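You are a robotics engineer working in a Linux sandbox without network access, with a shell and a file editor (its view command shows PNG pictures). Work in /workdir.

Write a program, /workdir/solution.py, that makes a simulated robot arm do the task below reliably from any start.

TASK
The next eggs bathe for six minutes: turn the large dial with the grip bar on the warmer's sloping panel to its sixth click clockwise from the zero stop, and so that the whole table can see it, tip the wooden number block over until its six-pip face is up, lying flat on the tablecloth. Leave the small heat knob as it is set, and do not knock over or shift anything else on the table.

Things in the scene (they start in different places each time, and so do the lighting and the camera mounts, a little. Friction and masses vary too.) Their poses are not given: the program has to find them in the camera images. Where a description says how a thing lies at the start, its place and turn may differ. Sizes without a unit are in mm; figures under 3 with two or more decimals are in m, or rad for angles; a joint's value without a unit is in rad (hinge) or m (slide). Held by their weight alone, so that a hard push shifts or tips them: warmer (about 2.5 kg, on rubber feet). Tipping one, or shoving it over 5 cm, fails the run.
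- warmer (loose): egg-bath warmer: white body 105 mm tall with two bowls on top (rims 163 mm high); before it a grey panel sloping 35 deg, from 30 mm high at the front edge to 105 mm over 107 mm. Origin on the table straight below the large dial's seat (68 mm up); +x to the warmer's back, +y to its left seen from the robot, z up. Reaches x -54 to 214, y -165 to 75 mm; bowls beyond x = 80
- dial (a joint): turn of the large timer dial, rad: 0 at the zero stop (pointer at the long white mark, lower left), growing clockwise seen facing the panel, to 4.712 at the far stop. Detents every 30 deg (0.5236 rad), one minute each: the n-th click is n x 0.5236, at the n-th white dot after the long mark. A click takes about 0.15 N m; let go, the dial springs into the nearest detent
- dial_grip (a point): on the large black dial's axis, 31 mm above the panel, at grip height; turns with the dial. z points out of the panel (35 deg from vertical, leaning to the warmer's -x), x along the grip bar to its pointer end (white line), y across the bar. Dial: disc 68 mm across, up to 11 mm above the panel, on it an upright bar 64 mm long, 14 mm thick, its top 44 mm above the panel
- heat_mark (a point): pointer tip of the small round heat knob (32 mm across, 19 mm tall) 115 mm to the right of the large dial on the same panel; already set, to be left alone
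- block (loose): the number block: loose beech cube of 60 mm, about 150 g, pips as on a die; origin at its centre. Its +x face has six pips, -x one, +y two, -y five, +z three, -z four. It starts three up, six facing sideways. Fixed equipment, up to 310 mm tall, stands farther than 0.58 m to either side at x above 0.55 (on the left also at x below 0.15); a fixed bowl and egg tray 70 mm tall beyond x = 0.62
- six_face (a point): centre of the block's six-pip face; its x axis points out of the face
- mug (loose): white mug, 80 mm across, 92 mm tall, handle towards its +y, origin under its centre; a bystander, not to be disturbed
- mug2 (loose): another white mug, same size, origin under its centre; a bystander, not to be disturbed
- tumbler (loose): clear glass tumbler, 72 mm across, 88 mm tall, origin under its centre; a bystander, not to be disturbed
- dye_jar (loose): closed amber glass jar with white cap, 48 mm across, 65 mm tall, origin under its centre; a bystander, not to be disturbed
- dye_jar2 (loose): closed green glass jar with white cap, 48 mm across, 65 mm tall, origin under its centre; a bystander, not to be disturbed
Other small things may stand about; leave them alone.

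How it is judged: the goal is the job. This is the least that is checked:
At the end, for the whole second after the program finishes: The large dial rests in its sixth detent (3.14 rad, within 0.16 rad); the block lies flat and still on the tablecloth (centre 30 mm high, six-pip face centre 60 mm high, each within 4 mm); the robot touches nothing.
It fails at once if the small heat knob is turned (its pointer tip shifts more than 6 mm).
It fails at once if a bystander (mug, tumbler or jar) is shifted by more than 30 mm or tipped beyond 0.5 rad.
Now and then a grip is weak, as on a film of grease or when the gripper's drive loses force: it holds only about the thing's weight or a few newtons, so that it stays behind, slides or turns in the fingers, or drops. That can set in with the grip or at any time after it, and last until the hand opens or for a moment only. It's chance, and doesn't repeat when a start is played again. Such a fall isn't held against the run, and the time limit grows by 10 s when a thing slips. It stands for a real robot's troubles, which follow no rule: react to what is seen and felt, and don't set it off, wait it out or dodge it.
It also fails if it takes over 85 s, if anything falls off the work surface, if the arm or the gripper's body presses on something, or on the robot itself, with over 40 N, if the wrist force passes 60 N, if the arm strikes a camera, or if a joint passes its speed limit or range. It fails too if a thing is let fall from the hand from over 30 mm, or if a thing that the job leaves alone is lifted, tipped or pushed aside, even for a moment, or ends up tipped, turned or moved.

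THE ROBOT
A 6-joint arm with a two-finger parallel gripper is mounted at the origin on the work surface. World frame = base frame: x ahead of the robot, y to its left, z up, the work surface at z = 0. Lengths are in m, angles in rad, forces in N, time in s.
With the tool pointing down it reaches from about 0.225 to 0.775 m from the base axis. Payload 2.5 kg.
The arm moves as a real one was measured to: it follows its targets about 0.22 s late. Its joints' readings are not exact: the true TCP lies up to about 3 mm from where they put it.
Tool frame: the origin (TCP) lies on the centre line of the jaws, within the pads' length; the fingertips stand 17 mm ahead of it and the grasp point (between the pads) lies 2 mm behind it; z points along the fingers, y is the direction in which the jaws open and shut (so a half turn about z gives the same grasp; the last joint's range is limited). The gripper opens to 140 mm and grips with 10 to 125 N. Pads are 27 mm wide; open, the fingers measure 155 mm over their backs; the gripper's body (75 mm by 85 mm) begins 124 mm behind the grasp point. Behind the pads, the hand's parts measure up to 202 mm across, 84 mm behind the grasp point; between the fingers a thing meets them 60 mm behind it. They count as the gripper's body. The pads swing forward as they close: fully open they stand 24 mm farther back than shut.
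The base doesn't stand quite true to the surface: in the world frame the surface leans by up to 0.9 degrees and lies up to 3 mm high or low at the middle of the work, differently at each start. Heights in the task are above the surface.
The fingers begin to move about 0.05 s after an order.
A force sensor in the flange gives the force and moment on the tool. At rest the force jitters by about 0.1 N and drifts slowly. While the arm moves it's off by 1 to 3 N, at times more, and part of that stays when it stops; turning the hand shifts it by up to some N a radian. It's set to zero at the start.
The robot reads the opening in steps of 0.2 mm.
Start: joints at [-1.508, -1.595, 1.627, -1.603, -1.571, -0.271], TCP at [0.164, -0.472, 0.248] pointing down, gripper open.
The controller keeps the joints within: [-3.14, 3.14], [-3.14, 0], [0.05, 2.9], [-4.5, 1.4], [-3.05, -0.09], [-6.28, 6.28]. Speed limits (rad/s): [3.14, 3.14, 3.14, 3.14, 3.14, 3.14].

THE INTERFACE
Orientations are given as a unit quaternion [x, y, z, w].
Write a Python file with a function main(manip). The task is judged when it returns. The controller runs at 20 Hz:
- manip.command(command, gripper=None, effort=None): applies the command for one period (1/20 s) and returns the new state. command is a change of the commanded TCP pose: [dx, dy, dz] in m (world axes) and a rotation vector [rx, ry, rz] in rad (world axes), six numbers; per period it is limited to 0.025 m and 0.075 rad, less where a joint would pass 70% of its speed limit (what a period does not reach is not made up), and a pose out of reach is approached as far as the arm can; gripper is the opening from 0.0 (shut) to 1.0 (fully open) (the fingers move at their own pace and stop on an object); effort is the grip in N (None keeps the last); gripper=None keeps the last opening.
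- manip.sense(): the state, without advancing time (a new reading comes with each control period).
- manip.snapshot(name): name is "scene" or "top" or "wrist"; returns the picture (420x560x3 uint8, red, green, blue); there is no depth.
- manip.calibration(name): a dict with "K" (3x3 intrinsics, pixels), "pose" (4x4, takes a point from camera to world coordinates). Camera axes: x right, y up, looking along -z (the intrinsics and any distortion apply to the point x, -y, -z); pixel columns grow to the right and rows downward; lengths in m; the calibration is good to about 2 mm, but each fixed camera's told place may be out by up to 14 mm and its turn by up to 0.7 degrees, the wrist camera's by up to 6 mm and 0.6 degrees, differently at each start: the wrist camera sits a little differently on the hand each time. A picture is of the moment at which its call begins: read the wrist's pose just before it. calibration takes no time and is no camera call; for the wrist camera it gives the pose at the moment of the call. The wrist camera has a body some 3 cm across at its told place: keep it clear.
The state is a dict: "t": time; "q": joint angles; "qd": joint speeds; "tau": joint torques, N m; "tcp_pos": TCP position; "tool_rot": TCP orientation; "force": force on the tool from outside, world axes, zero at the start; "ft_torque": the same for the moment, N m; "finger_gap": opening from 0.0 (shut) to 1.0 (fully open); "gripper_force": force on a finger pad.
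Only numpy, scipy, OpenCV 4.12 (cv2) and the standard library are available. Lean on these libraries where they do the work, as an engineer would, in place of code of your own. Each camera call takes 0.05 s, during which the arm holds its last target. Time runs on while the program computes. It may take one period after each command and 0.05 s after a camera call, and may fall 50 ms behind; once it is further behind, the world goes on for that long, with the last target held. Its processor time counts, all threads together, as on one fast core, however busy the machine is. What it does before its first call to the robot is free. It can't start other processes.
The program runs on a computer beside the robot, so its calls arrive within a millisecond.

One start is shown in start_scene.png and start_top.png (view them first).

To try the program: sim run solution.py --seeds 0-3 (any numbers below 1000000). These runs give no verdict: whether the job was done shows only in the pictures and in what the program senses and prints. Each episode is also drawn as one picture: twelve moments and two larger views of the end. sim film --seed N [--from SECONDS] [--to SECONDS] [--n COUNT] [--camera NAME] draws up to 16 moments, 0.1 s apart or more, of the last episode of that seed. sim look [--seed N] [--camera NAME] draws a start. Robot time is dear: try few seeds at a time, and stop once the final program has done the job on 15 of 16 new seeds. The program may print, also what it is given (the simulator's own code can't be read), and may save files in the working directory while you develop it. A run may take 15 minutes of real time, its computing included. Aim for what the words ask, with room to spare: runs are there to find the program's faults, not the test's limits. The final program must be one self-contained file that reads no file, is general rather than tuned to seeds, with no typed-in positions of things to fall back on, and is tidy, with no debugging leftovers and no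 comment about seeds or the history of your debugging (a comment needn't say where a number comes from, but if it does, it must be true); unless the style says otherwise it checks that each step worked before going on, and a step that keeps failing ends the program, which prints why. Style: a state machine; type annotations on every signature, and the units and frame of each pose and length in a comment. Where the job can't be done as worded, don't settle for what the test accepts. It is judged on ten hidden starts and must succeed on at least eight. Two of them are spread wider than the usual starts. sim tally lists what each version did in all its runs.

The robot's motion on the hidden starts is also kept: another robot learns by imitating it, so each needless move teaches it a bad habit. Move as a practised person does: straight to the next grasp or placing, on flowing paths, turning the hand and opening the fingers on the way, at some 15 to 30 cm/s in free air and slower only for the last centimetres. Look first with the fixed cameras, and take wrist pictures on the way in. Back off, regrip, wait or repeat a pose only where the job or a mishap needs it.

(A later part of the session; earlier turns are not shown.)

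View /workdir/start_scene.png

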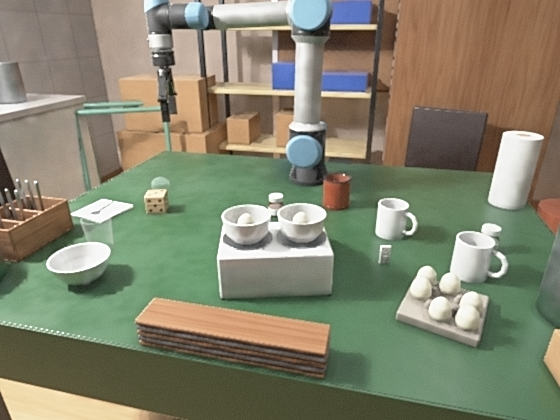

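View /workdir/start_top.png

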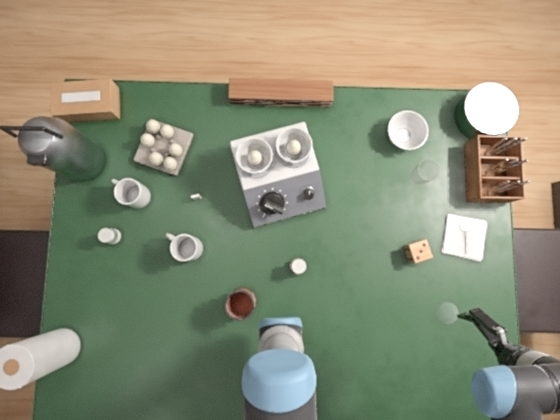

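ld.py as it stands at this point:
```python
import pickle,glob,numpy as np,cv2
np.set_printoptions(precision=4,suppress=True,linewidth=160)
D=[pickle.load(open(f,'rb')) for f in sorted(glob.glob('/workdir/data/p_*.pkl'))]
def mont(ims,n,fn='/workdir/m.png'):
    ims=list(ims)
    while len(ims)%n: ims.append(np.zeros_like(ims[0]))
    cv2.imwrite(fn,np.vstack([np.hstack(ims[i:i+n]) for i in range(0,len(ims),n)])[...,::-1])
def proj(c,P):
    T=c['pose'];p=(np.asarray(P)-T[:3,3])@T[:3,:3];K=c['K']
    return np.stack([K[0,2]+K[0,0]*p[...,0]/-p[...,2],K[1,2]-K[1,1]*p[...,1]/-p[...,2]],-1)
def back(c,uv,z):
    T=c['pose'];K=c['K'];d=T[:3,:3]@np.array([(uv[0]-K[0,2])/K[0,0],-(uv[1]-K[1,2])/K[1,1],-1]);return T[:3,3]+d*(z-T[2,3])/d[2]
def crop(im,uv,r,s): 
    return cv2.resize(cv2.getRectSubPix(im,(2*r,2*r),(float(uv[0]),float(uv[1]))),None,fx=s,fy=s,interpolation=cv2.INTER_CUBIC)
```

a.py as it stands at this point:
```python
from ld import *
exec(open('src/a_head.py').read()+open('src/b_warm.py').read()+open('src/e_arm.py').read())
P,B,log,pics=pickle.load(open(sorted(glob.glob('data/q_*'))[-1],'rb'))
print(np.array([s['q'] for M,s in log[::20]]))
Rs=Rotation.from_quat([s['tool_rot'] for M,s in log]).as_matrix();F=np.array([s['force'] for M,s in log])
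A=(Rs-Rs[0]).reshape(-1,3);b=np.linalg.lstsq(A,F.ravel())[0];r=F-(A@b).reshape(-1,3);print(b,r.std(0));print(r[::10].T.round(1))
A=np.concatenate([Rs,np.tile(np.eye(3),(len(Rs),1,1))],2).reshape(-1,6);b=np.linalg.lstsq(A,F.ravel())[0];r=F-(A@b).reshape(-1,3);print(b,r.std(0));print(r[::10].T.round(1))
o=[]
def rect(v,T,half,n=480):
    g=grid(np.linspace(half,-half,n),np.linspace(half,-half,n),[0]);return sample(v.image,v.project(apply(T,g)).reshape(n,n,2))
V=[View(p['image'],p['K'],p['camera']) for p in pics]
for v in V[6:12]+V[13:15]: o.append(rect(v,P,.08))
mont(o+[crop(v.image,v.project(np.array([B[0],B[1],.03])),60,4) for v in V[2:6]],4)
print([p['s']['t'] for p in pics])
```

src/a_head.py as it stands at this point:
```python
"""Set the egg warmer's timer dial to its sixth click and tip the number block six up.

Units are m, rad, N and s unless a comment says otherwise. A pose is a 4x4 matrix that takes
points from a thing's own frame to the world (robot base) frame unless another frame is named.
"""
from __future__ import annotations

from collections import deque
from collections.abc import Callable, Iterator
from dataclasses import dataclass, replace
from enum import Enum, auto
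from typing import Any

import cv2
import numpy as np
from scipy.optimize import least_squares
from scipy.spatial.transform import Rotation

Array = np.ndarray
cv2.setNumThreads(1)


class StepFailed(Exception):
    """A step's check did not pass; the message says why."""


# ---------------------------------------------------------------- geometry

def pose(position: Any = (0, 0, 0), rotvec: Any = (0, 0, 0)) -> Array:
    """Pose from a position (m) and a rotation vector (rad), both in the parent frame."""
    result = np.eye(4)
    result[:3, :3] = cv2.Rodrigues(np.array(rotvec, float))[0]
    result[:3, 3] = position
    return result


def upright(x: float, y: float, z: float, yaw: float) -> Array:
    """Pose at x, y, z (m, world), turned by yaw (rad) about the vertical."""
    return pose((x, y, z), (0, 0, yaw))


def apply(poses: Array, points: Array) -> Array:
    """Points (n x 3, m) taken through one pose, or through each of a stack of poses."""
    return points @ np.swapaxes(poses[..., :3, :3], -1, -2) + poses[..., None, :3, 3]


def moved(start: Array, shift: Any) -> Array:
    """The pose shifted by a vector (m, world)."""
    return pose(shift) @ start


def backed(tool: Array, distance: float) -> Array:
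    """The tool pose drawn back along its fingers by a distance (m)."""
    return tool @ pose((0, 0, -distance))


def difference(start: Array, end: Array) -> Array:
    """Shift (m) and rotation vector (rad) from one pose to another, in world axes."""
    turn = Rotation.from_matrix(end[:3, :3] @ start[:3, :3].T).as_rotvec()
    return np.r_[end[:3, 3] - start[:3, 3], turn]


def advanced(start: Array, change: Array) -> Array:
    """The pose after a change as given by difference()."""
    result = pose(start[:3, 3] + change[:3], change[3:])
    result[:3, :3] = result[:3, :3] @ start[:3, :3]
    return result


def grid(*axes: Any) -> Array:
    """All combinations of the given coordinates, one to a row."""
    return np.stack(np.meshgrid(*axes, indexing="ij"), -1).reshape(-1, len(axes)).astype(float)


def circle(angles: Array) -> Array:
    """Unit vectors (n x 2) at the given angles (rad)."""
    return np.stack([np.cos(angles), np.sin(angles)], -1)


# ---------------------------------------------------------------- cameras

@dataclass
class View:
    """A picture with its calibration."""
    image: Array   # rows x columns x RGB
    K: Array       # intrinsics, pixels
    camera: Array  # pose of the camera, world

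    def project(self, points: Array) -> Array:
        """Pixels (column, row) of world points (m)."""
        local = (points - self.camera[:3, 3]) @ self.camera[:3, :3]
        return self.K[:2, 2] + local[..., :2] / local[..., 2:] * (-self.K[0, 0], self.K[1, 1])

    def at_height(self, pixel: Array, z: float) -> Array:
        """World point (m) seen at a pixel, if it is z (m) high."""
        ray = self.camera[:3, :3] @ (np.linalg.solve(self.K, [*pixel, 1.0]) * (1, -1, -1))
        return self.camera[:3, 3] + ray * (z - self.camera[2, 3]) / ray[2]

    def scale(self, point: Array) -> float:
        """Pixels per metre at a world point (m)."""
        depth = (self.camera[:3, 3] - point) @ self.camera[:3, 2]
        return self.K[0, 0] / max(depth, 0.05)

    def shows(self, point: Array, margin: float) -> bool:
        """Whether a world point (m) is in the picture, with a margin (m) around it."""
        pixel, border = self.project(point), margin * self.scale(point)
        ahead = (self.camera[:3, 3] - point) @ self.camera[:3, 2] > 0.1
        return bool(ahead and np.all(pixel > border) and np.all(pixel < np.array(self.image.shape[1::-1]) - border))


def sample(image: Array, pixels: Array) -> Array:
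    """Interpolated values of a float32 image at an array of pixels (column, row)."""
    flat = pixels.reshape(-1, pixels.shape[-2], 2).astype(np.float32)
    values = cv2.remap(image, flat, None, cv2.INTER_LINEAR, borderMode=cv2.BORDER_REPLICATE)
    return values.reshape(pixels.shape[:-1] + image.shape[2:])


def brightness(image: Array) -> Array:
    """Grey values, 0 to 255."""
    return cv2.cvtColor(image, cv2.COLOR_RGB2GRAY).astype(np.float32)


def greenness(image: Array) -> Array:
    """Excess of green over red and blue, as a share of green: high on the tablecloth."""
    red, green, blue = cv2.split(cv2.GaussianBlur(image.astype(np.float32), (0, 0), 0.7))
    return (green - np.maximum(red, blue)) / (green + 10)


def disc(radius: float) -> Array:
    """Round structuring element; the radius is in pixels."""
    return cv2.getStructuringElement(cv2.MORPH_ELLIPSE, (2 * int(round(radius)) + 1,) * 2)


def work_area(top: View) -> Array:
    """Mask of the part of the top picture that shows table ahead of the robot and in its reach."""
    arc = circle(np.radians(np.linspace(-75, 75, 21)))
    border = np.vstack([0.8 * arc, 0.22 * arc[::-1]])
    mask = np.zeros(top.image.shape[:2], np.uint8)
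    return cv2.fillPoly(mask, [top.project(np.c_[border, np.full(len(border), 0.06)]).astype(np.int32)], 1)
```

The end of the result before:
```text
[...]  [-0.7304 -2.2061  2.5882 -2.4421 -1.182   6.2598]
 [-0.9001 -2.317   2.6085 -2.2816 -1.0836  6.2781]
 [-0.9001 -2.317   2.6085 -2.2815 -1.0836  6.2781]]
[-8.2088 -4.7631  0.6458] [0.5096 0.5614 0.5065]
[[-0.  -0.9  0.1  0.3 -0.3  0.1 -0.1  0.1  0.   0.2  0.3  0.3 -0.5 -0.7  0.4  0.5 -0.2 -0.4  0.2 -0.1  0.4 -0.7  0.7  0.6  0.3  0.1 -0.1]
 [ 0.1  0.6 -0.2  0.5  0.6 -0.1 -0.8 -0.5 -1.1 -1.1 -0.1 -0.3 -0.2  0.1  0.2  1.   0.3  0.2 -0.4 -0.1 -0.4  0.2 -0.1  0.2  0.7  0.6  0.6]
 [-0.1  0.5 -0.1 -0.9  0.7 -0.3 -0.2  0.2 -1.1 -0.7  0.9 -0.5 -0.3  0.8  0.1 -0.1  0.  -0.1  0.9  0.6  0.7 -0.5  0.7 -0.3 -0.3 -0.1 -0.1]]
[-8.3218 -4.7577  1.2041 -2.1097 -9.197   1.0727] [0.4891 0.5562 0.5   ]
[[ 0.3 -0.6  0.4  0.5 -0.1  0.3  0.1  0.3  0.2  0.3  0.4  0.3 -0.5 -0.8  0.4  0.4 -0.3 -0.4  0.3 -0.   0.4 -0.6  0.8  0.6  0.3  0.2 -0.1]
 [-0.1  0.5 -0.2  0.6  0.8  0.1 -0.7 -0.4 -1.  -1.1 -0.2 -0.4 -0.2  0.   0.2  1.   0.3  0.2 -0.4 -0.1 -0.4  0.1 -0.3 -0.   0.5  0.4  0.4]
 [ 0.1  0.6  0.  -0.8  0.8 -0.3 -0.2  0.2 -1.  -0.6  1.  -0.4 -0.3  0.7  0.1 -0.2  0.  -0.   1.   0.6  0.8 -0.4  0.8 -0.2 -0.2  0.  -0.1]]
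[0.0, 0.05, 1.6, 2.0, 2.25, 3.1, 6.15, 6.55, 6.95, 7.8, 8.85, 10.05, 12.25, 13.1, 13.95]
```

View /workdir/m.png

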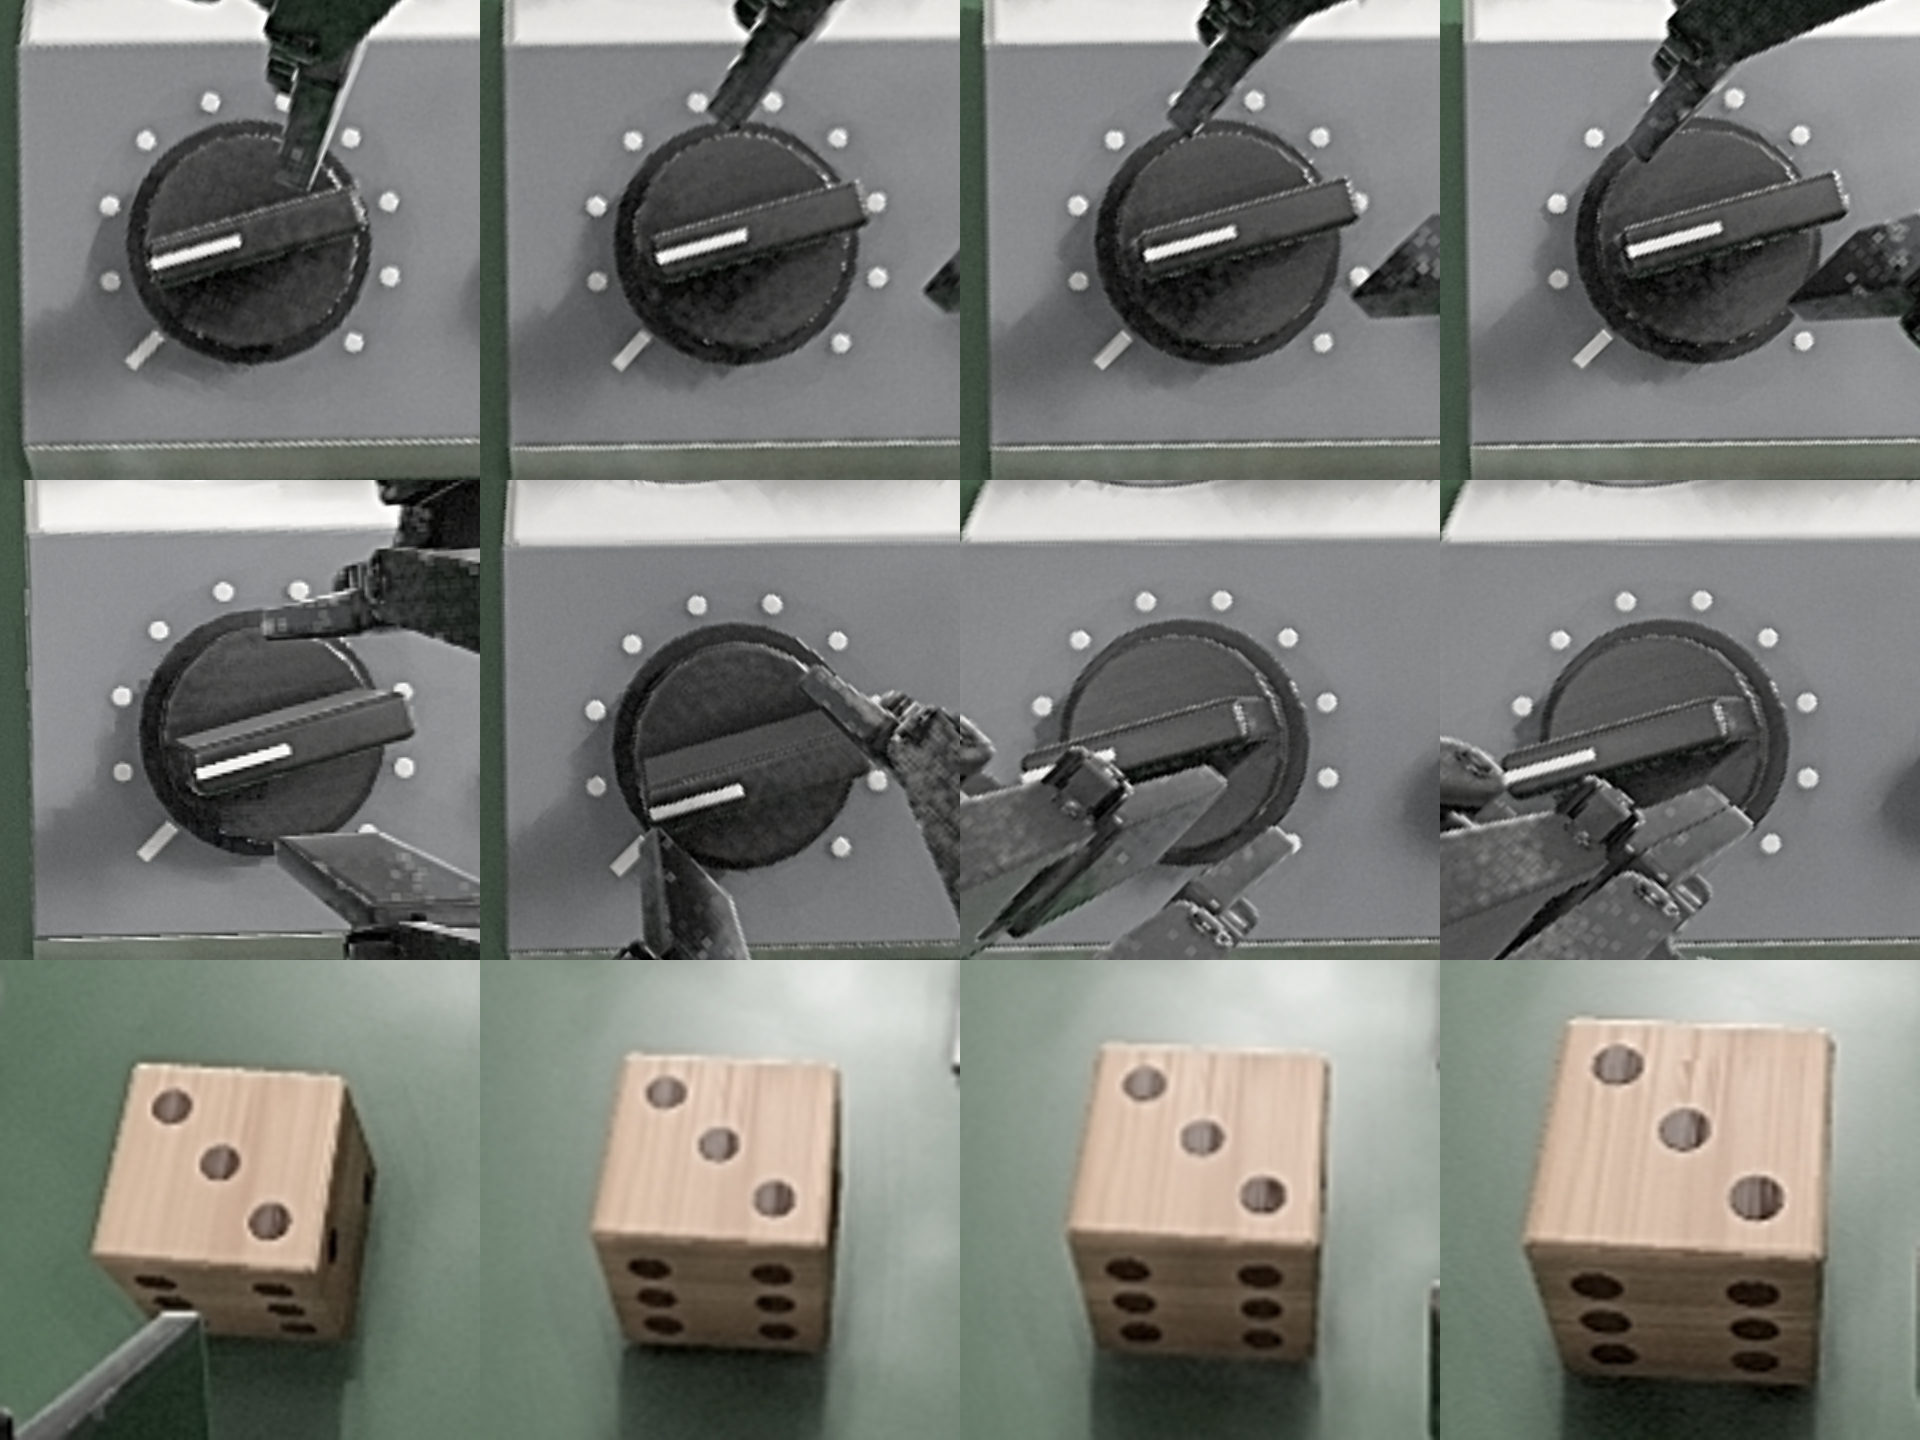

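```bash
cd /workdir; cat > src/c_wrist.py <<'E'
# ---------------------------------------------------------------- close-range measuring

PAD_HALF_WIDTH = 0.0135
PAD_THICKNESS = 0.0075
OPEN_TIP = np.array([0.070, -0.007])  # y and z of a fully open pad's inner tip edge, tool frame


def calibrate_wrist(view: View, tool: Array) -> Array:
    """True pose of the wrist camera in the frame of its told pose, from the open pads' outlines."""
    (inner, tip), half = OPEN_TIP, PAD_HALF_WIDTH
    outer = inner + PAD_THICKNESS
    corners = np.array([[-half, inner, tip - 0.025], [-half, inner, tip], [half, inner, tip],
                        [half, outer, tip], [half, outer, tip - 0.035]])
    shares = np.linspace(0.2, 0.8, 8)[:, None, None]
    outline = (corners[:-1] + shares * np.diff(corners, axis=0)).reshape(-1, 3)
    ahead = outline + 0.01 * np.tile(np.diff(corners, axis=0), (len(shares), 1))
    outline, ahead = (apply(tool, np.vstack([p, p * (1, -1, 1)])) for p in (outline, ahead))
    pixels = view.project(outline)
    normals = (view.project(ahead) - pixels) @ [[0, 1], [-1, 0]]
    normals /= np.linalg.norm(normals, axis=1, keepdims=True)
    colour = cv2.GaussianBlur(np.log(view.image.astype(np.float32) + 20), (0, 0), 0.6)

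    def contrast(at: Array, across: Array) -> Array:
        """Colour step across the outline at the given pixels."""
        return np.linalg.norm(sample(colour, at + 0.7 * across) - sample(colour, at - 0.7 * across), axis=-1)

    shifts = grid(np.arange(-16, 17), np.arange(-16, 17))
    for pad in np.split(np.arange(len(pixels)), 2):
        support = np.minimum(contrast(pixels[pad] + shifts[:, None], normals[pad]), 0.3).sum(1)
        pixels[pad] += shifts[support.argmax()]
    steps = np.linspace(-1.5, 1.5, 13)
    profile = contrast(pixels + steps[:, None, None] * normals, normals)
    pixels += steps[profile.argmax(0), None] * normals

    def misfit(change: Array) -> Array:
        seen = replace(view, camera=view.camera @ pose(change[:3], change[3:])).project(outline)
        return np.r_[((seen - pixels) * normals).sum(1), change[:3] / 0.004, change[3:] / 0.005]

    fit = least_squares(misfit, np.zeros(6), loss="soft_l1", f_scale=0.7, x_scale=0.003)
    if np.median(np.abs(fit.fun)) > 1.0 or np.linalg.norm(fit.x[:3]) > 0.012:
        print("the pads' outlines are unclear; using the wrist camera's told pose")
        return np.eye(4)
    return pose(fit.x[:3], fit.x[3:])


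@dataclass
class Sighting:
    """Marks on a thing, found in one picture."""
    view: View
    points: Array  # n x 3, m, in the thing's frame
    pixels: Array  # n x 2


def spots(contrast: Array, threshold: float, area: float) -> Array:
    """Centres (n x 2, pixels) of the patches above a threshold that are about an area (pixels) large."""
    _, _, stats, centres = cv2.connectedComponentsWithStats((contrast > threshold).astype(np.uint8))
    size = stats[1:, cv2.CC_STAT_AREA] / area
    return centres[1:][(size > 0.25) & (size < 1.8)]


def match_marks(view: View, thing: Array, points: Array, found: Array, search: float) -> Sighting:
    """Pair a thing's marks (m, its frame) with found spots, under the best shift within search (m)."""
    expected, scale = view.project(apply(thing, points)), view.scale(thing[:3, 3])
    offsets = found[None] - expected[:, None]
    shifts = offsets[np.linalg.norm(offsets, axis=-1) < search * scale]
    if not len(shifts):
        return Sighting(view, points[:0], found[:0])
    misses = np.linalg.norm(offsets - shifts[:, None, None], axis=-1) / (0.005 * scale)
    best = misses[np.minimum(misses.min(2), 1).sum(1).argmin()]
    paired = best.min(1) < 1
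    return Sighting(view, points[paired], found[best.argmin(1)[paired]])


def fit_marks(guess: Array, sightings: list[Sighting]) -> tuple[Array, float]:
    """The guessed pose, shifted and turned about the vertical to fit the sightings, and the
    median misfit (pixels) left in the last of them."""
    def place(change: Array) -> Array:
        return advanced(guess, np.r_[change[:3], 0, 0, change[3]])

    def misfit(change: Array) -> Array:
        thing = place(change)
        return np.concatenate([(s.view.project(apply(thing, s.points)) - s.pixels).ravel() for s in sightings])

    fit = least_squares(misfit, np.zeros(4), loss="soft_l1", f_scale=0.5, x_scale=(1, 1, 1, 20), max_nfev=15)
    return place(fit.x), float(np.median(np.abs(fit.fun[-sightings[-1].pixels.size:])))


DOT_RADIUS = 0.003
DOTS = panel_ring(0.048, ZERO_ANGLE - CLICK * np.arange(1, 10))
BAR_TOP = 0.044  # above the panel


def sight_dots(view: View, panel: Array) -> Sighting:
    """The white dots around the dial."""
    radius = DOT_RADIUS * view.scale(panel[:3, 3])
    grey = cv2.GaussianBlur(np.log(brightness(view.image) + 10), (0, 0), 0.7)
    found = spots(cv2.morphologyEx(grey, cv2.MORPH_TOPHAT, disc(2 * radius)), 0.17, np.pi * radius ** 2)
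    return match_marks(view, panel, DOTS, found, 0.04)


def read_click(view: View, panel: Array) -> int | None:
    """The detent that the white line on the dial's bar points at, or None if it can't be seen."""
    clicks = np.arange(10)
    ways = circle(ZERO_ANGLE - CLICK * clicks)
    grey = np.log(brightness(view.image) + 10)

    def along(aside: float) -> Array:
        """Grey values (shift, click, radius) along lines on the bar's top, aside (m) of its middle."""
        flat = np.linspace(0.008, 0.026, 7)[:, None] * ways[:, None] + aside * (ways @ [[0, 1], [-1, 0]])[:, None]
        points = np.concatenate([flat, np.full(flat.shape[:2] + (1,), BAR_TOP)], -1)
        return sample(grey, view.project(apply(panel, points + shifts[:, None, None])))

    shifts = grid([-0.002, 0, 0.002], [-0.002, 0, 0.002], [0])
    line = (along(0) - np.maximum(along(-0.0055), along(0.0055))).mean(2).max(0)
    second, first = np.sort(line)[-2:]
    return int(line.argmax()) if first > 0.2 and first > 1.5 * second else None

E
cat > lib.py <<'E'
from ld import *
import time
exec(''.join(open(f).read() for f in sorted(glob.glob('/workdir/src/[a-f]*.py'))))
def tool(s): return pose(s['tcp_pos'],Rotation.from_quat(s['tool_rot']).as_rotvec())
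def VV(d,n): return View(d[n],d[n+'_c']['K'],d[n+'_c']['pose'])
E
cat > a.py <<'E'
from lib import *
r=[]
for d in D:
    t=time.time();C=calibrate_wrist(VV(d,'wrist'),tool(d['s']));t=time.time()-t
    r.append(difference(np.eye(4),C)*1000)
r=np.array(r);print(r.round(1),r.mean(0),r.std(0),t)
print([read_click(VV(d,'top'),find_warmer(VV(d,'top'))) for d in D])
P,B,log,pics=pickle.load(open(sorted(glob.glob('data/q_*'))[-1],'rb'))
V=[View(p['image'],p['K'],p['camera']) for p in pics]
C=calibrate_wrist(V[1],tool(pics[1]['s']));print(difference(np.eye(4),C)*1000)
for CC in (np.eye(4),C):
  S=[]
  for v in V[6:]:
    t=time.time();v=replace(v,camera=v.camera@CC);s=sight_dots(v,P);Q,e=fit_marks(P,[s]);S.append(s)
    print(len(s.points),difference(P,Q)*1000,round(e,2),read_click(v,Q),round(time.time()-t,3))
def f(x):
    Q=advanced(P,x[:6]);return np.concatenate([(replace(s.view,camera=s.view.camera@pose(x[6:9],x[9:12])).project(apply(Q,s.points*x[12]))-s.pixels).ravel() for s in S]+[x[6:12]/.01])
ft=least_squares(f,np.r_[np.zeros(12),1],loss='soft_l1',f_scale=.3,x_scale=.01);print(ft.x*1000,np.median(abs(ft.fun)))
E
python3 a.py
```

```text
[[ -0.5   3.3  -2.5   1.5   1.1 -11.7]
 [ -1.2   4.3   1.1  -0.6   0.5   7.9]
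 [  0.7   0.5  -3.7  -0.8   0.6  -7. ]
 [  4.7   3.   -2.2  -0.2  -0.7  -8.4]
 [  0.5  -1.7   3.2  -3.5   0.4  -8.2]
 [ -1.1  -3.2  -0.6  -6.3   0.5   5.9]
 [  1.1   1.2  -2.2  -0.5  -2.4  -1.6]
 [ -1.1   2.2  -5.8  -0.9   1.6  -2.4]
 [  2.1   1.9  -2.4   2.6   0.9   2.1]
 [ -2.    0.8  -3.6  -0.9   0.8  -0.9]
 [  4.1   2.5   1.9   1.5  -2.4  -6.9]
 [ -2.2   4.4   2.2   0.7   0.7   2.8]
 [  1.2   0.1  -6.   -3.2  -0.4   0.3]
 [ -3.1   1.   -4.   -0.3   0.5   2.4]
 [ -0.9   3.1  -2.5  -0.2  -0.9   0. ]
 [  4.5   1.9  -5.5  -0.6  -5.3  10. ]
 [  1.1   4.4  -3.7  -1.8   0.1   2.7]
 [  0.8  -2.   -5.1  -3.3  -1.2   4.6]
 [ -0.5   4.5  -4.9   0.8   0.3   1.4]
 [  2.5   1.6  -0.9  -1.   -2.2  10.9]
 [ -0.1   1.   -3.5   0.3  -1.   -1.7]
 [  0.    3.1  -5.3   1.6   2.1   2.1]
 [ -0.6   1.8   2.   -0.6  -0.4  -2.5]
 [  0.2  -1.2  -2.4   0.4   2.   -0.9]] [ 0.4232  1.612  -2.3467 -0.6343 -0.2147  0.05  ] [1.9847 2.0652 2.6851 1.8986 1.6197 5.6252] 0.015172719955444336
[1, 2, 2, 3, 2, 3, 3, 3, 2, 2, 2, 1, 1, 1, 1, 1, 0, 2, 0, 3, 1, 0, 0, 1]
[ -0.2943   3.4587  -2.4314   0.8063   1.6144 -12.0409]
8 [-2.0002 -3.2707  1.7972  0.     -0.     18.2802] 0.06 1 0.023
8 [-3.1525 -5.0016  2.7057  0.      0.     18.7792] 0.05 1 0.012
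8 [-3.9802 -5.1454  3.7421 -0.      0.     19.6193] 0.1 1 0.015
7 [-4.053  -5.0293  4.6456  0.     -0.     22.2   ] 0.12 1 0.017
7 [-6.2174 -6.4014  2.0682  0.      0.     19.8777] 0.1 1 0.017
7 [-9.0539 -4.7057 -0.4351  0.     -0.     17.6696] 0.06 1 0.018
8 [-8.0418  3.6524 -0.6452 -0.      0.     12.948 ] 0.15 7 0.017
9 [-7.4065  3.8699 -1.5718  0.      0.     19.5774] 0.32 7 0.015
8 [-9.0249  3.2639  0.404   0.      0.     16.0043] 0.09 1 0.013
8 [-3.3511 -2.856  -2.4457  0.      0.      2.9947] 0.05 1 0.013
8 [-3.6853 -3.3538 -1.9582  0.     -0.      2.9451] 0.06 1 0.01
8 [-4.3051 -3.3245 -0.9468  0.      0.      3.8386] 0.09 1 0.011
7 [-4.2446 -3.2497 -0.1785 -0.     -0.      5.4052] 0.08 1 0.015
7 [-4.8811 -3.1481 -1.5849  0.      0.      5.3389] 0.08 1 0.017
7 [-5.6202 -1.7585 -2.1763  0.     -0.      3.9734] 0.07 1 0.014
7 [-3.9778  1.3347 -0.7142  0.     -0.      3.6828] 0.08 7 0.016
9 [-2.9807  1.6851 -1.8465  0.      0.      5.5986] 0.34 7 0.013
8 [-4.5726  1.1122  0.1174  0.      0.      1.8426] 0.12 1 0.011
[ -7.6493  -1.2135   4.1774   3.4792  -1.0127   4.5291  -1.4993   0.721    1.295   -2.1045  -7.2374  -1.6681 982.5381] 0.07269161450460615
```

```bash
cd /workdir; sed -i 's/panel_ring(0.048,/panel_ring(0.047,/' src/c_wrist.py
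cat > src/d_block.py <<'E'
# ---------------------------------------------------------------- finding the block

HALF = 0.030  # half the block's side
PIP_RADIUS = 0.0055
PIP_PITCH = 0.016
CORNERS = HALF * grid([-1, 1], [-1, 1], [-1, 1])
CUBE_TURNS = np.round(Rotation.create_group("O").as_matrix())  # the 24 ways a cube fits its own outline
NORMALS = np.array([[1, 0, 0], [-1, 0, 0], [0, 1, 0], [0, -1, 0], [0, 0, 1], [0, 0, -1]], float)
# Nine places to a face (block frame), and which of them carry a pip: six, one, two, five, three, four.
SLOTS = np.array([np.insert(PIP_PITCH * grid([-1, 0, 1], [-1, 0, 1]), face // 2, HALF * normal.sum(), axis=1)
                  for face, normal in enumerate(NORMALS)])
PIPS = np.array([[1, 1, 1, 0, 0, 0, 1, 1, 1], [0, 0, 0, 0, 1, 0, 0, 0, 0], [1, 0, 0, 0, 0, 0, 0, 0, 1],
                 [1, 0, 1, 0, 1, 0, 1, 0, 1], [1, 0, 0, 0, 1, 0, 0, 0, 1], [1, 0, 1, 0, 0, 0, 1, 0, 1]], bool)


def pip_patterns() -> Array:
    """For each cube turn, the pips then lying on each unturned face's places (zero mean, unit norm)."""
    pips = SLOTS[PIPS] @ CUBE_TURNS.transpose(0, 2, 1)
    present = np.linalg.norm(SLOTS[None, :, :, None] - pips[:, None, None], axis=-1).min(-1) < 1e-6
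    centred = present - present.mean(-1, keepdims=True)
    return centred / np.linalg.norm(centred, axis=-1, keepdims=True)


PATTERNS = pip_patterns()


@dataclass
class Cube:
    """A cube lying flat, and the evidence gathered so far for which face is where."""
    frame: Array     # upright pose of its centre, world, square to its sides
    evidence: Array  # one score for each of CUBE_TURNS

    @property
    def block(self) -> Array:
        """Most likely pose of the number block, world."""
        turn = np.eye(4)
        turn[:3, :3] = CUBE_TURNS[self.evidence.argmax()]
        return self.frame @ turn

    @property
    def six(self) -> Array:
        """Most likely outward direction of the six-pip face, in the cube's frame."""
        return CUBE_TURNS[self.evidence.argmax(), :, 0]

    @property
    def certainty(self) -> float:
        """Lead of that direction's evidence over any other's."""
        others = CUBE_TURNS[:, :, 0] @ self.six < 0.5
        return float(self.evidence.max() - self.evidence[others].max())


def facing(view: View, thing: Array) -> Array:
    """For each face of a cube at a pose, the cosine of the angle it is seen from."""
    eye = apply(np.linalg.inv(thing), view.camera[None, :3, 3]) - HALF * NORMALS
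    return (eye * NORMALS).sum(1) / np.linalg.norm(eye, axis=1)


def wood_outlines(view: View) -> list[Array]:
    """Outlines (n x 2, pixels) of the patches with the colour of beech."""
    red, green, blue = cv2.split(cv2.GaussianBlur(view.image.astype(np.float32), (0, 0), 0.7))
    wood = (red - blue > 0.065 * (red + blue + 10)) & (red > 0.97 * green) & (red < 1.6 * green)
    wood = cv2.morphologyEx(wood.astype(np.uint8), cv2.MORPH_OPEN, disc(1))
    contours, _ = cv2.findContours(wood, cv2.RETR_EXTERNAL, cv2.CHAIN_APPROX_SIMPLE)
    return [cv2.convexHull(c)[:, 0] for c in contours if cv2.contourArea(c) > 60]


def fit_outline(view: View, outline: Array, z: float, yaws: Array) -> tuple[Array, float]:
    """Upright pose of a cube, its centre z (m) high and at one of the yaws, that best fills an
    outline, and the mean gap (m) left between the two."""
    ways = circle(np.radians(np.arange(0, 360, 10)))
    extent = (outline @ ways.T).max(0) + 0.5
    centre = view.at_height(outline.mean(0), z)
    corners = apply(np.array([upright(0, 0, 0, yaw) for yaw in yaws]), CORNERS)
    for _ in range(3):
        gaps = extent - (view.project(corners + centre) @ ways.T).max(1)
        shifts = np.zeros((len(yaws), 2))
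        for _ in range(6):  # reweighted, so that a hidden corner counts for little
            weighted = ways / (1 + np.abs(gaps - shifts @ ways.T))[..., None]
            shifts = np.linalg.solve(ways.T @ weighted, (weighted * gaps[..., None]).sum(1)[..., None])[..., 0]
        misfit = np.abs(gaps - shifts @ ways.T).mean(1)
        best = misfit.argmin()
        centre = view.at_height(view.project(centre) + shifts[best], z)
    return upright(*centre, yaws[best]), misfit[best] / view.scale(centre)


def fit_cubes(view: View, z: float, yaws: Array, allowed: Callable[[Array], bool]) -> list[tuple[Array, float]]:
    """fit_outline() for each wooden patch of about the block's size at an allowed place (m, world),
    the best fit first."""
    fits = []
    for outline in wood_outlines(view):
        centre = view.at_height(outline.mean(0), z)
        if 0.5 < cv2.contourArea(outline) / (2 * HALF * view.scale(centre)) ** 2 < 2.5 and allowed(centre):
            fits.append(fit_outline(view, outline, z, yaws))
    return sorted(fits, key=lambda fit: fit[1])


def pip_darkness(view: View, centre: Array) -> Array:
    """Picture of how much darker each pixel near the block is than the wood around it (log ratio)."""
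    scale = view.scale(centre)
    low, high = (np.maximum(view.project(centre) + side * 3 * HALF * scale, 0).astype(int) for side in (-1, 1))
    window = np.s_[low[1]:high[1], low[0]:high[0]]
    red = cv2.GaussianBlur(np.log(view.image[..., 0].astype(np.float32) + 10), (0, 0), 0.001 * scale)
    darkness = np.zeros_like(red)
    if red[window].size:
        darkness[window] = cv2.morphologyEx(red[window], cv2.MORPH_BLACKHAT, disc(1.4 * PIP_RADIUS * scale + 1))
    return darkness


def pip_evidence(view: View, frame: Array) -> Array:
    """How well each cube turn explains the dark spots on a cube at about the given pose."""
    darkness = np.minimum(pip_darkness(view, frame[:3, 3]), 0.5)
    weight = np.clip(3 * (facing(view, frame) - 0.1), 0, 1)
    frames = np.array([frame @ upright(0, 0, 0, yaw) for yaw in np.linspace(-0.1, 0.1, 5)])
    shifts = view.scale(frame[:3, 3]) * grid(*[np.linspace(-0.0045, 0.0045, 7)] * 2)
    dark = sample(darkness, view.project(apply(frames, SLOTS.reshape(-1, 3))) + shifts[:, None, None])
    return (dark.reshape(-1, SLOTS.size // 3) @ (PATTERNS * weight[:, None]).reshape(len(PATTERNS), -1).T).max(0)


def find_block(top: View, scene: View) -> Cube:
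    """The block, located in the top picture and read in both fixed pictures."""
    def in_reach(place: Array) -> bool:
        return place[0] > 0 and 0.2 < np.hypot(*place[:2]) < 0.85

    cubes = [Cube(frame, pip_evidence(top, frame))
             for frame, gap in fit_cubes(top, HALF, np.radians(np.arange(0, 90, 2)), in_reach) if gap < 0.006]
    if not cubes:
        raise StepFailed("the block is not in the top picture")
    cube = max(cubes, key=lambda c: c.evidence.max())
    centre = cube.frame[:3, 3]

    def on_sight_line(place: Array) -> bool:
        return np.linalg.norm(scene.project(place) - scene.project(centre)) < 0.06 * scene.scale(centre)

    for frame, gap in fit_cubes(scene, HALF, np.array([yaw_of(cube.frame)]), on_sight_line)[:1]:
        if gap < 0.005:
            cube.evidence = cube.evidence + pip_evidence(scene, frame)
    return cube


def sight_block(view: View, cube: Cube, search: float, twist: float) -> tuple[Cube, Sighting] | None:
    """The cube as a wrist picture shows it, within search (m) and twist (rad) of where it was
    expected, and its pips; None if it isn't seen."""
    expected = cube.frame[:3, 3]
    yaws = yaw_of(cube.frame) + np.arange(-twist, twist, 0.03)
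    fits = fit_cubes(view, expected[2], yaws, lambda place: np.linalg.norm(place - expected) < search)
    if not fits or fits[0][1] > 0.005:
        return None
    frame = fits[0][0]
    seen = Cube(frame, cube.evidence + 2 * pip_evidence(view, frame))
    cosines = facing(view, seen.block)
    area = 0.8 * np.pi * (PIP_RADIUS * view.scale(frame[:3, 3])) ** 2
    found = spots(pip_darkness(view, frame[:3, 3]), 0.2, area)
    return seen, match_marks(view, seen.block, SLOTS[PIPS & (cosines > 0.3)[:, None]], found, 0.008)

E
python3 - <<'E'
s=open('src/a_head.py').read()
s=s.replace('''def apply(''','''def yaw_of(frame: Array) -> float:
    """Heading (rad, world) of a pose's x axis."""
    return float(np.arctan2(frame[1, 0], frame[0, 0]))


def apply(''')
open('src/a_head.py','w').write(s)
E
cat > a.py <<'E'
from lib import *
for i,d in enumerate(D):
    top,sc=VV(d,'top'),VV(d,'scene')
    t=time.time();c=find_block(top,sc);t=time.time()-t
    c0=Cube(c.frame,pip_evidence(top,c.frame))
    f=fit_cubes(top, HALF, np.radians(np.arange(0, 90, 2)),lambda p:True)
    print(i,c.frame[:2,3],round(np.degrees(yaw_of(c.block))),c.block[2,2],'%.2f %.2f'%(c.certainty,c.evidence.max()),'| top',round(np.degrees(yaw_of(c0.block))),c0.block[2,2],'%.2f %.2f'%(c0.certainty,c0.evidence.max()),[round(g*1000,1) for _,g in f],round(t,3))
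P,B,log,pics=pickle.load(open(sorted(glob.glob('data/q_*'))[-1],'rb'))
V=[View(p['image'],p['K'],p['camera']) for p in pics]
C=calibrate_wrist(V[1],tool(pics[1]['s']))
c=find_block(V[0],VV(D[0],'scene'));S=[]
for v in V[2:6]:
    t=time.time();v=replace(v,camera=v.camera@C);c2,s=sight_block(v,c,.05,.2);Q,e=fit_marks(c2.block,[s]);S.append(s)
    print(len(s.points),difference(c.block,c2.block)*1000,difference(c.block,Q)*1000,round(e,2),c2.certainty,round(time.time()-t,3))
def f(x):
    Q=advanced(c.block,x[:6]);return np.concatenate([(s.view.project(apply(Q,np.where(abs(s.points)>.02,s.points*x[7],s.points*x[6])))-s.pixels).ravel() for s in S])
ft=least_squares(f,np.r_[np.zeros(6),1,1],loss='soft_l1',f_scale=.3,x_scale=.01);print(ft.x*1000,np.median(abs(ft.fun)))
E
python3 a.py
```

```text
0 [ 0.4989 -0.411 ] 100 1.0 0.56 1.48 | top 100 1.0 0.19 0.64 [np.float64(1.6), np.float64(4.9), np.float64(17.9), np.float64(22.4), np.float64(24.8)] 0.029
1 [ 0.4472 -0.331 ] 64 1.0 0.73 1.77 | top 64 1.0 0.10 0.62 [np.float64(1.9), np.float64(6.1), np.float64(9.3), np.float64(11.8), np.float64(24.2)] 0.023
2 [ 0.4116 -0.4507] 58 1.0 0.63 1.57 | top 58 1.0 0.21 0.65 [np.float64(1.6), np.float64(8.8), np.float64(9.5), np.float64(25.6)] 0.025
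3 [ 0.4377 -0.2691] 72 1.0 0.05 0.57 | top 72 1.0 0.05 0.57 [np.float64(1.7), np.float64(8.5), np.float64(15.8), np.float64(24.4)] 0.02
4 [ 0.3834 -0.266 ] 42 1.0 0.02 0.55 | top 42 1.0 0.02 0.55 [np.float64(1.4), np.float64(9.1), np.float64(9.7), np.float64(17.0), np.float64(25.9)] 0.022
5 [0.4838 0.2979] 52 0.9999999999999999 0.89 2.46 | top 52 0.9999999999999999 0.09 0.70 [np.float64(1.6), np.float64(7.1), np.float64(16.4), np.float64(23.8)] 0.022
6 [ 0.4437 -0.4405] 114 1.0 0.24 0.70 | top 114 1.0 0.24 0.70 [np.float64(2.1), np.float64(9.2), np.float64(26.2)] 0.02
7 [0.4108 0.2154] 76 1.0 0.52 1.76 | top 76 1.0 0.00 0.61 [np.float64(3.1), np.float64(10.4), np.float64(21.7), np.float64(21.7)] 0.021
8 [0.413  0.3206] 78 1.0 0.35 1.65 | top 78 1.0 0.00 0.64 [np.float64(1.8), np.float64(9.3), np.float64(16.5), np.float64(24.6)] 0.021
9 [0.5004 0.2936] 134 1.0 1.03 2.29 | top 134 1.0 0.01 0.63 [np.float64(2.2), np.float64(7.6), np.float64(8.9), np.float64(15.1), np.float64(24.2)] 0.024
10 [ 0.3013 -0.3651] 124 1.0 0.33 1.31 | top 124 1.0 0.09 0.62 [np.float64(1.5), np.float64(6.4), np.float64(9.0), np.float64(21.9)] 0.022
11 [0.4807 0.3444] 56 1.0 0.86 2.24 | top 56 1.0 0.06 0.60 [np.float64(2.6), np.float64(7.3), np.float64(9.0), np.float64(20.7)] 0.023
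12 [ 0.5192 -0.3526] 44 1.0 0.38 1.22 | top 44 1.0 0.04 0.67 [np.float64(1.9), np.float64(7.9), np.float64(17.3), np.float64(25.5)] 0.022
13 [ 0.4059 -0.3514] 36 1.0 0.04 0.54 | top 36 1.0 0.04 0.54 [np.float64(1.7), np.float64(5.6), np.float64(7.0), np.float64(17.0), np.float64(24.0)] 0.023
14 [0.5221 0.4295] 106 1.0 0.77 2.02 | top 106 1.0 0.04 0.59 [np.float64(1.1), np.float64(8.8), np.float64(11.9), np.float64(26.5)] 0.021
15 [0.4208 0.2774] 88 1.0 0.33 1.60 | top 88 1.0 0.01 0.65 [np.float64(1.3), np.float64(7.7), np.float64(19.1), np.float64(25.5)] 0.021
16 [ 0.4208 -0.3205] 144 0.9999999999999999 0.59 1.66 | top 144 0.9999999999999999 0.10 0.63 [np.float64(1.8), np.float64(9.0), np.float64(11.8), np.float64(24.7)] 0.023
17 [0.422  0.3338] 114 1.0 0.81 1.87 | top 114 1.0 0.00 0.54 [np.float64(1.3), np.float64(8.3), np.float64(16.2), np.float64(26.0)] 0.023
18 [0.3965 0.3023] 88 1.0 0.35 1.61 | top 88 1.0 0.01 0.61 [np.float64(1.7), np.float64(6.2), np.float64(6.9), np.float64(11.7), np.float64(24.3)] 0.023
19 [0.4503 0.3412] 88 1.0 0.41 1.72 | top 88 1.0 0.04 0.68 [np.float64(1.5), np.float64(8.4), np.float64(8.5), np.float64(8.9), np.float64(11.8), np.float64(25.7)] 0.025
20 [0.3497 0.3127] 124 1.0 0.86 1.97 | top 124 1.0 0.00 0.65 [np.float64(1.5), np.float64(9.2), np.float64(9.5), np.float64(14.6), np.float64(16.6), np.float64(26.2)] 0.023
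21 [ 0.3976 -0.3839] 54 0.9999999999999999 0.53 1.51 | top 54 0.9999999999999999 0.16 0.59 [np.float64(1.4), np.float64(11.9), np.float64(23.5)] 0.018
22 [0.506  0.4606] 124 1.0 0.05 0.69 | top 124 1.0 0.05 0.69 [np.float64(2.0), np.float64(26.5)] 0.017
23 [0.5364 0.4254] 24 1.0 1.03 2.55 | top 24 1.0 0.06 0.60 [np.float64(1.7), np.float64(5.0), np.float64(9.0), np.float64(23.9), np.float64(24.0)] 0.021
3 [-2.5138  0.8027  0.      0.      0.     40.    ] [-3.6588  1.6188  2.1455  0.      0.     57.4821] 0.03 1.3732813495109828 0.02
9 [ -2.6865   2.4864   0.       0.       0.     100.    ] [-2.5265  1.0847  0.1004  0.      0.     49.5815] 0.17 1.5043311402958426 0.018
9 [ -3.0031   2.2873   0.       0.       0.     100.    ] [-2.5926  1.1672  0.1848  0.      0.     54.7118] 0.11 1.484017522390515 0.018
9 [ -3.549    1.9818   0.       0.       0.     100.    ] [-3.0531  0.8112  0.139   0.      0.     54.6436] 0.14 1.4827989004838091 0.018
[ -2.5262   1.3627   0.1928  14.0171  -9.8553  61.7701 996.4597 997.5529] 0.15482755584226027
```

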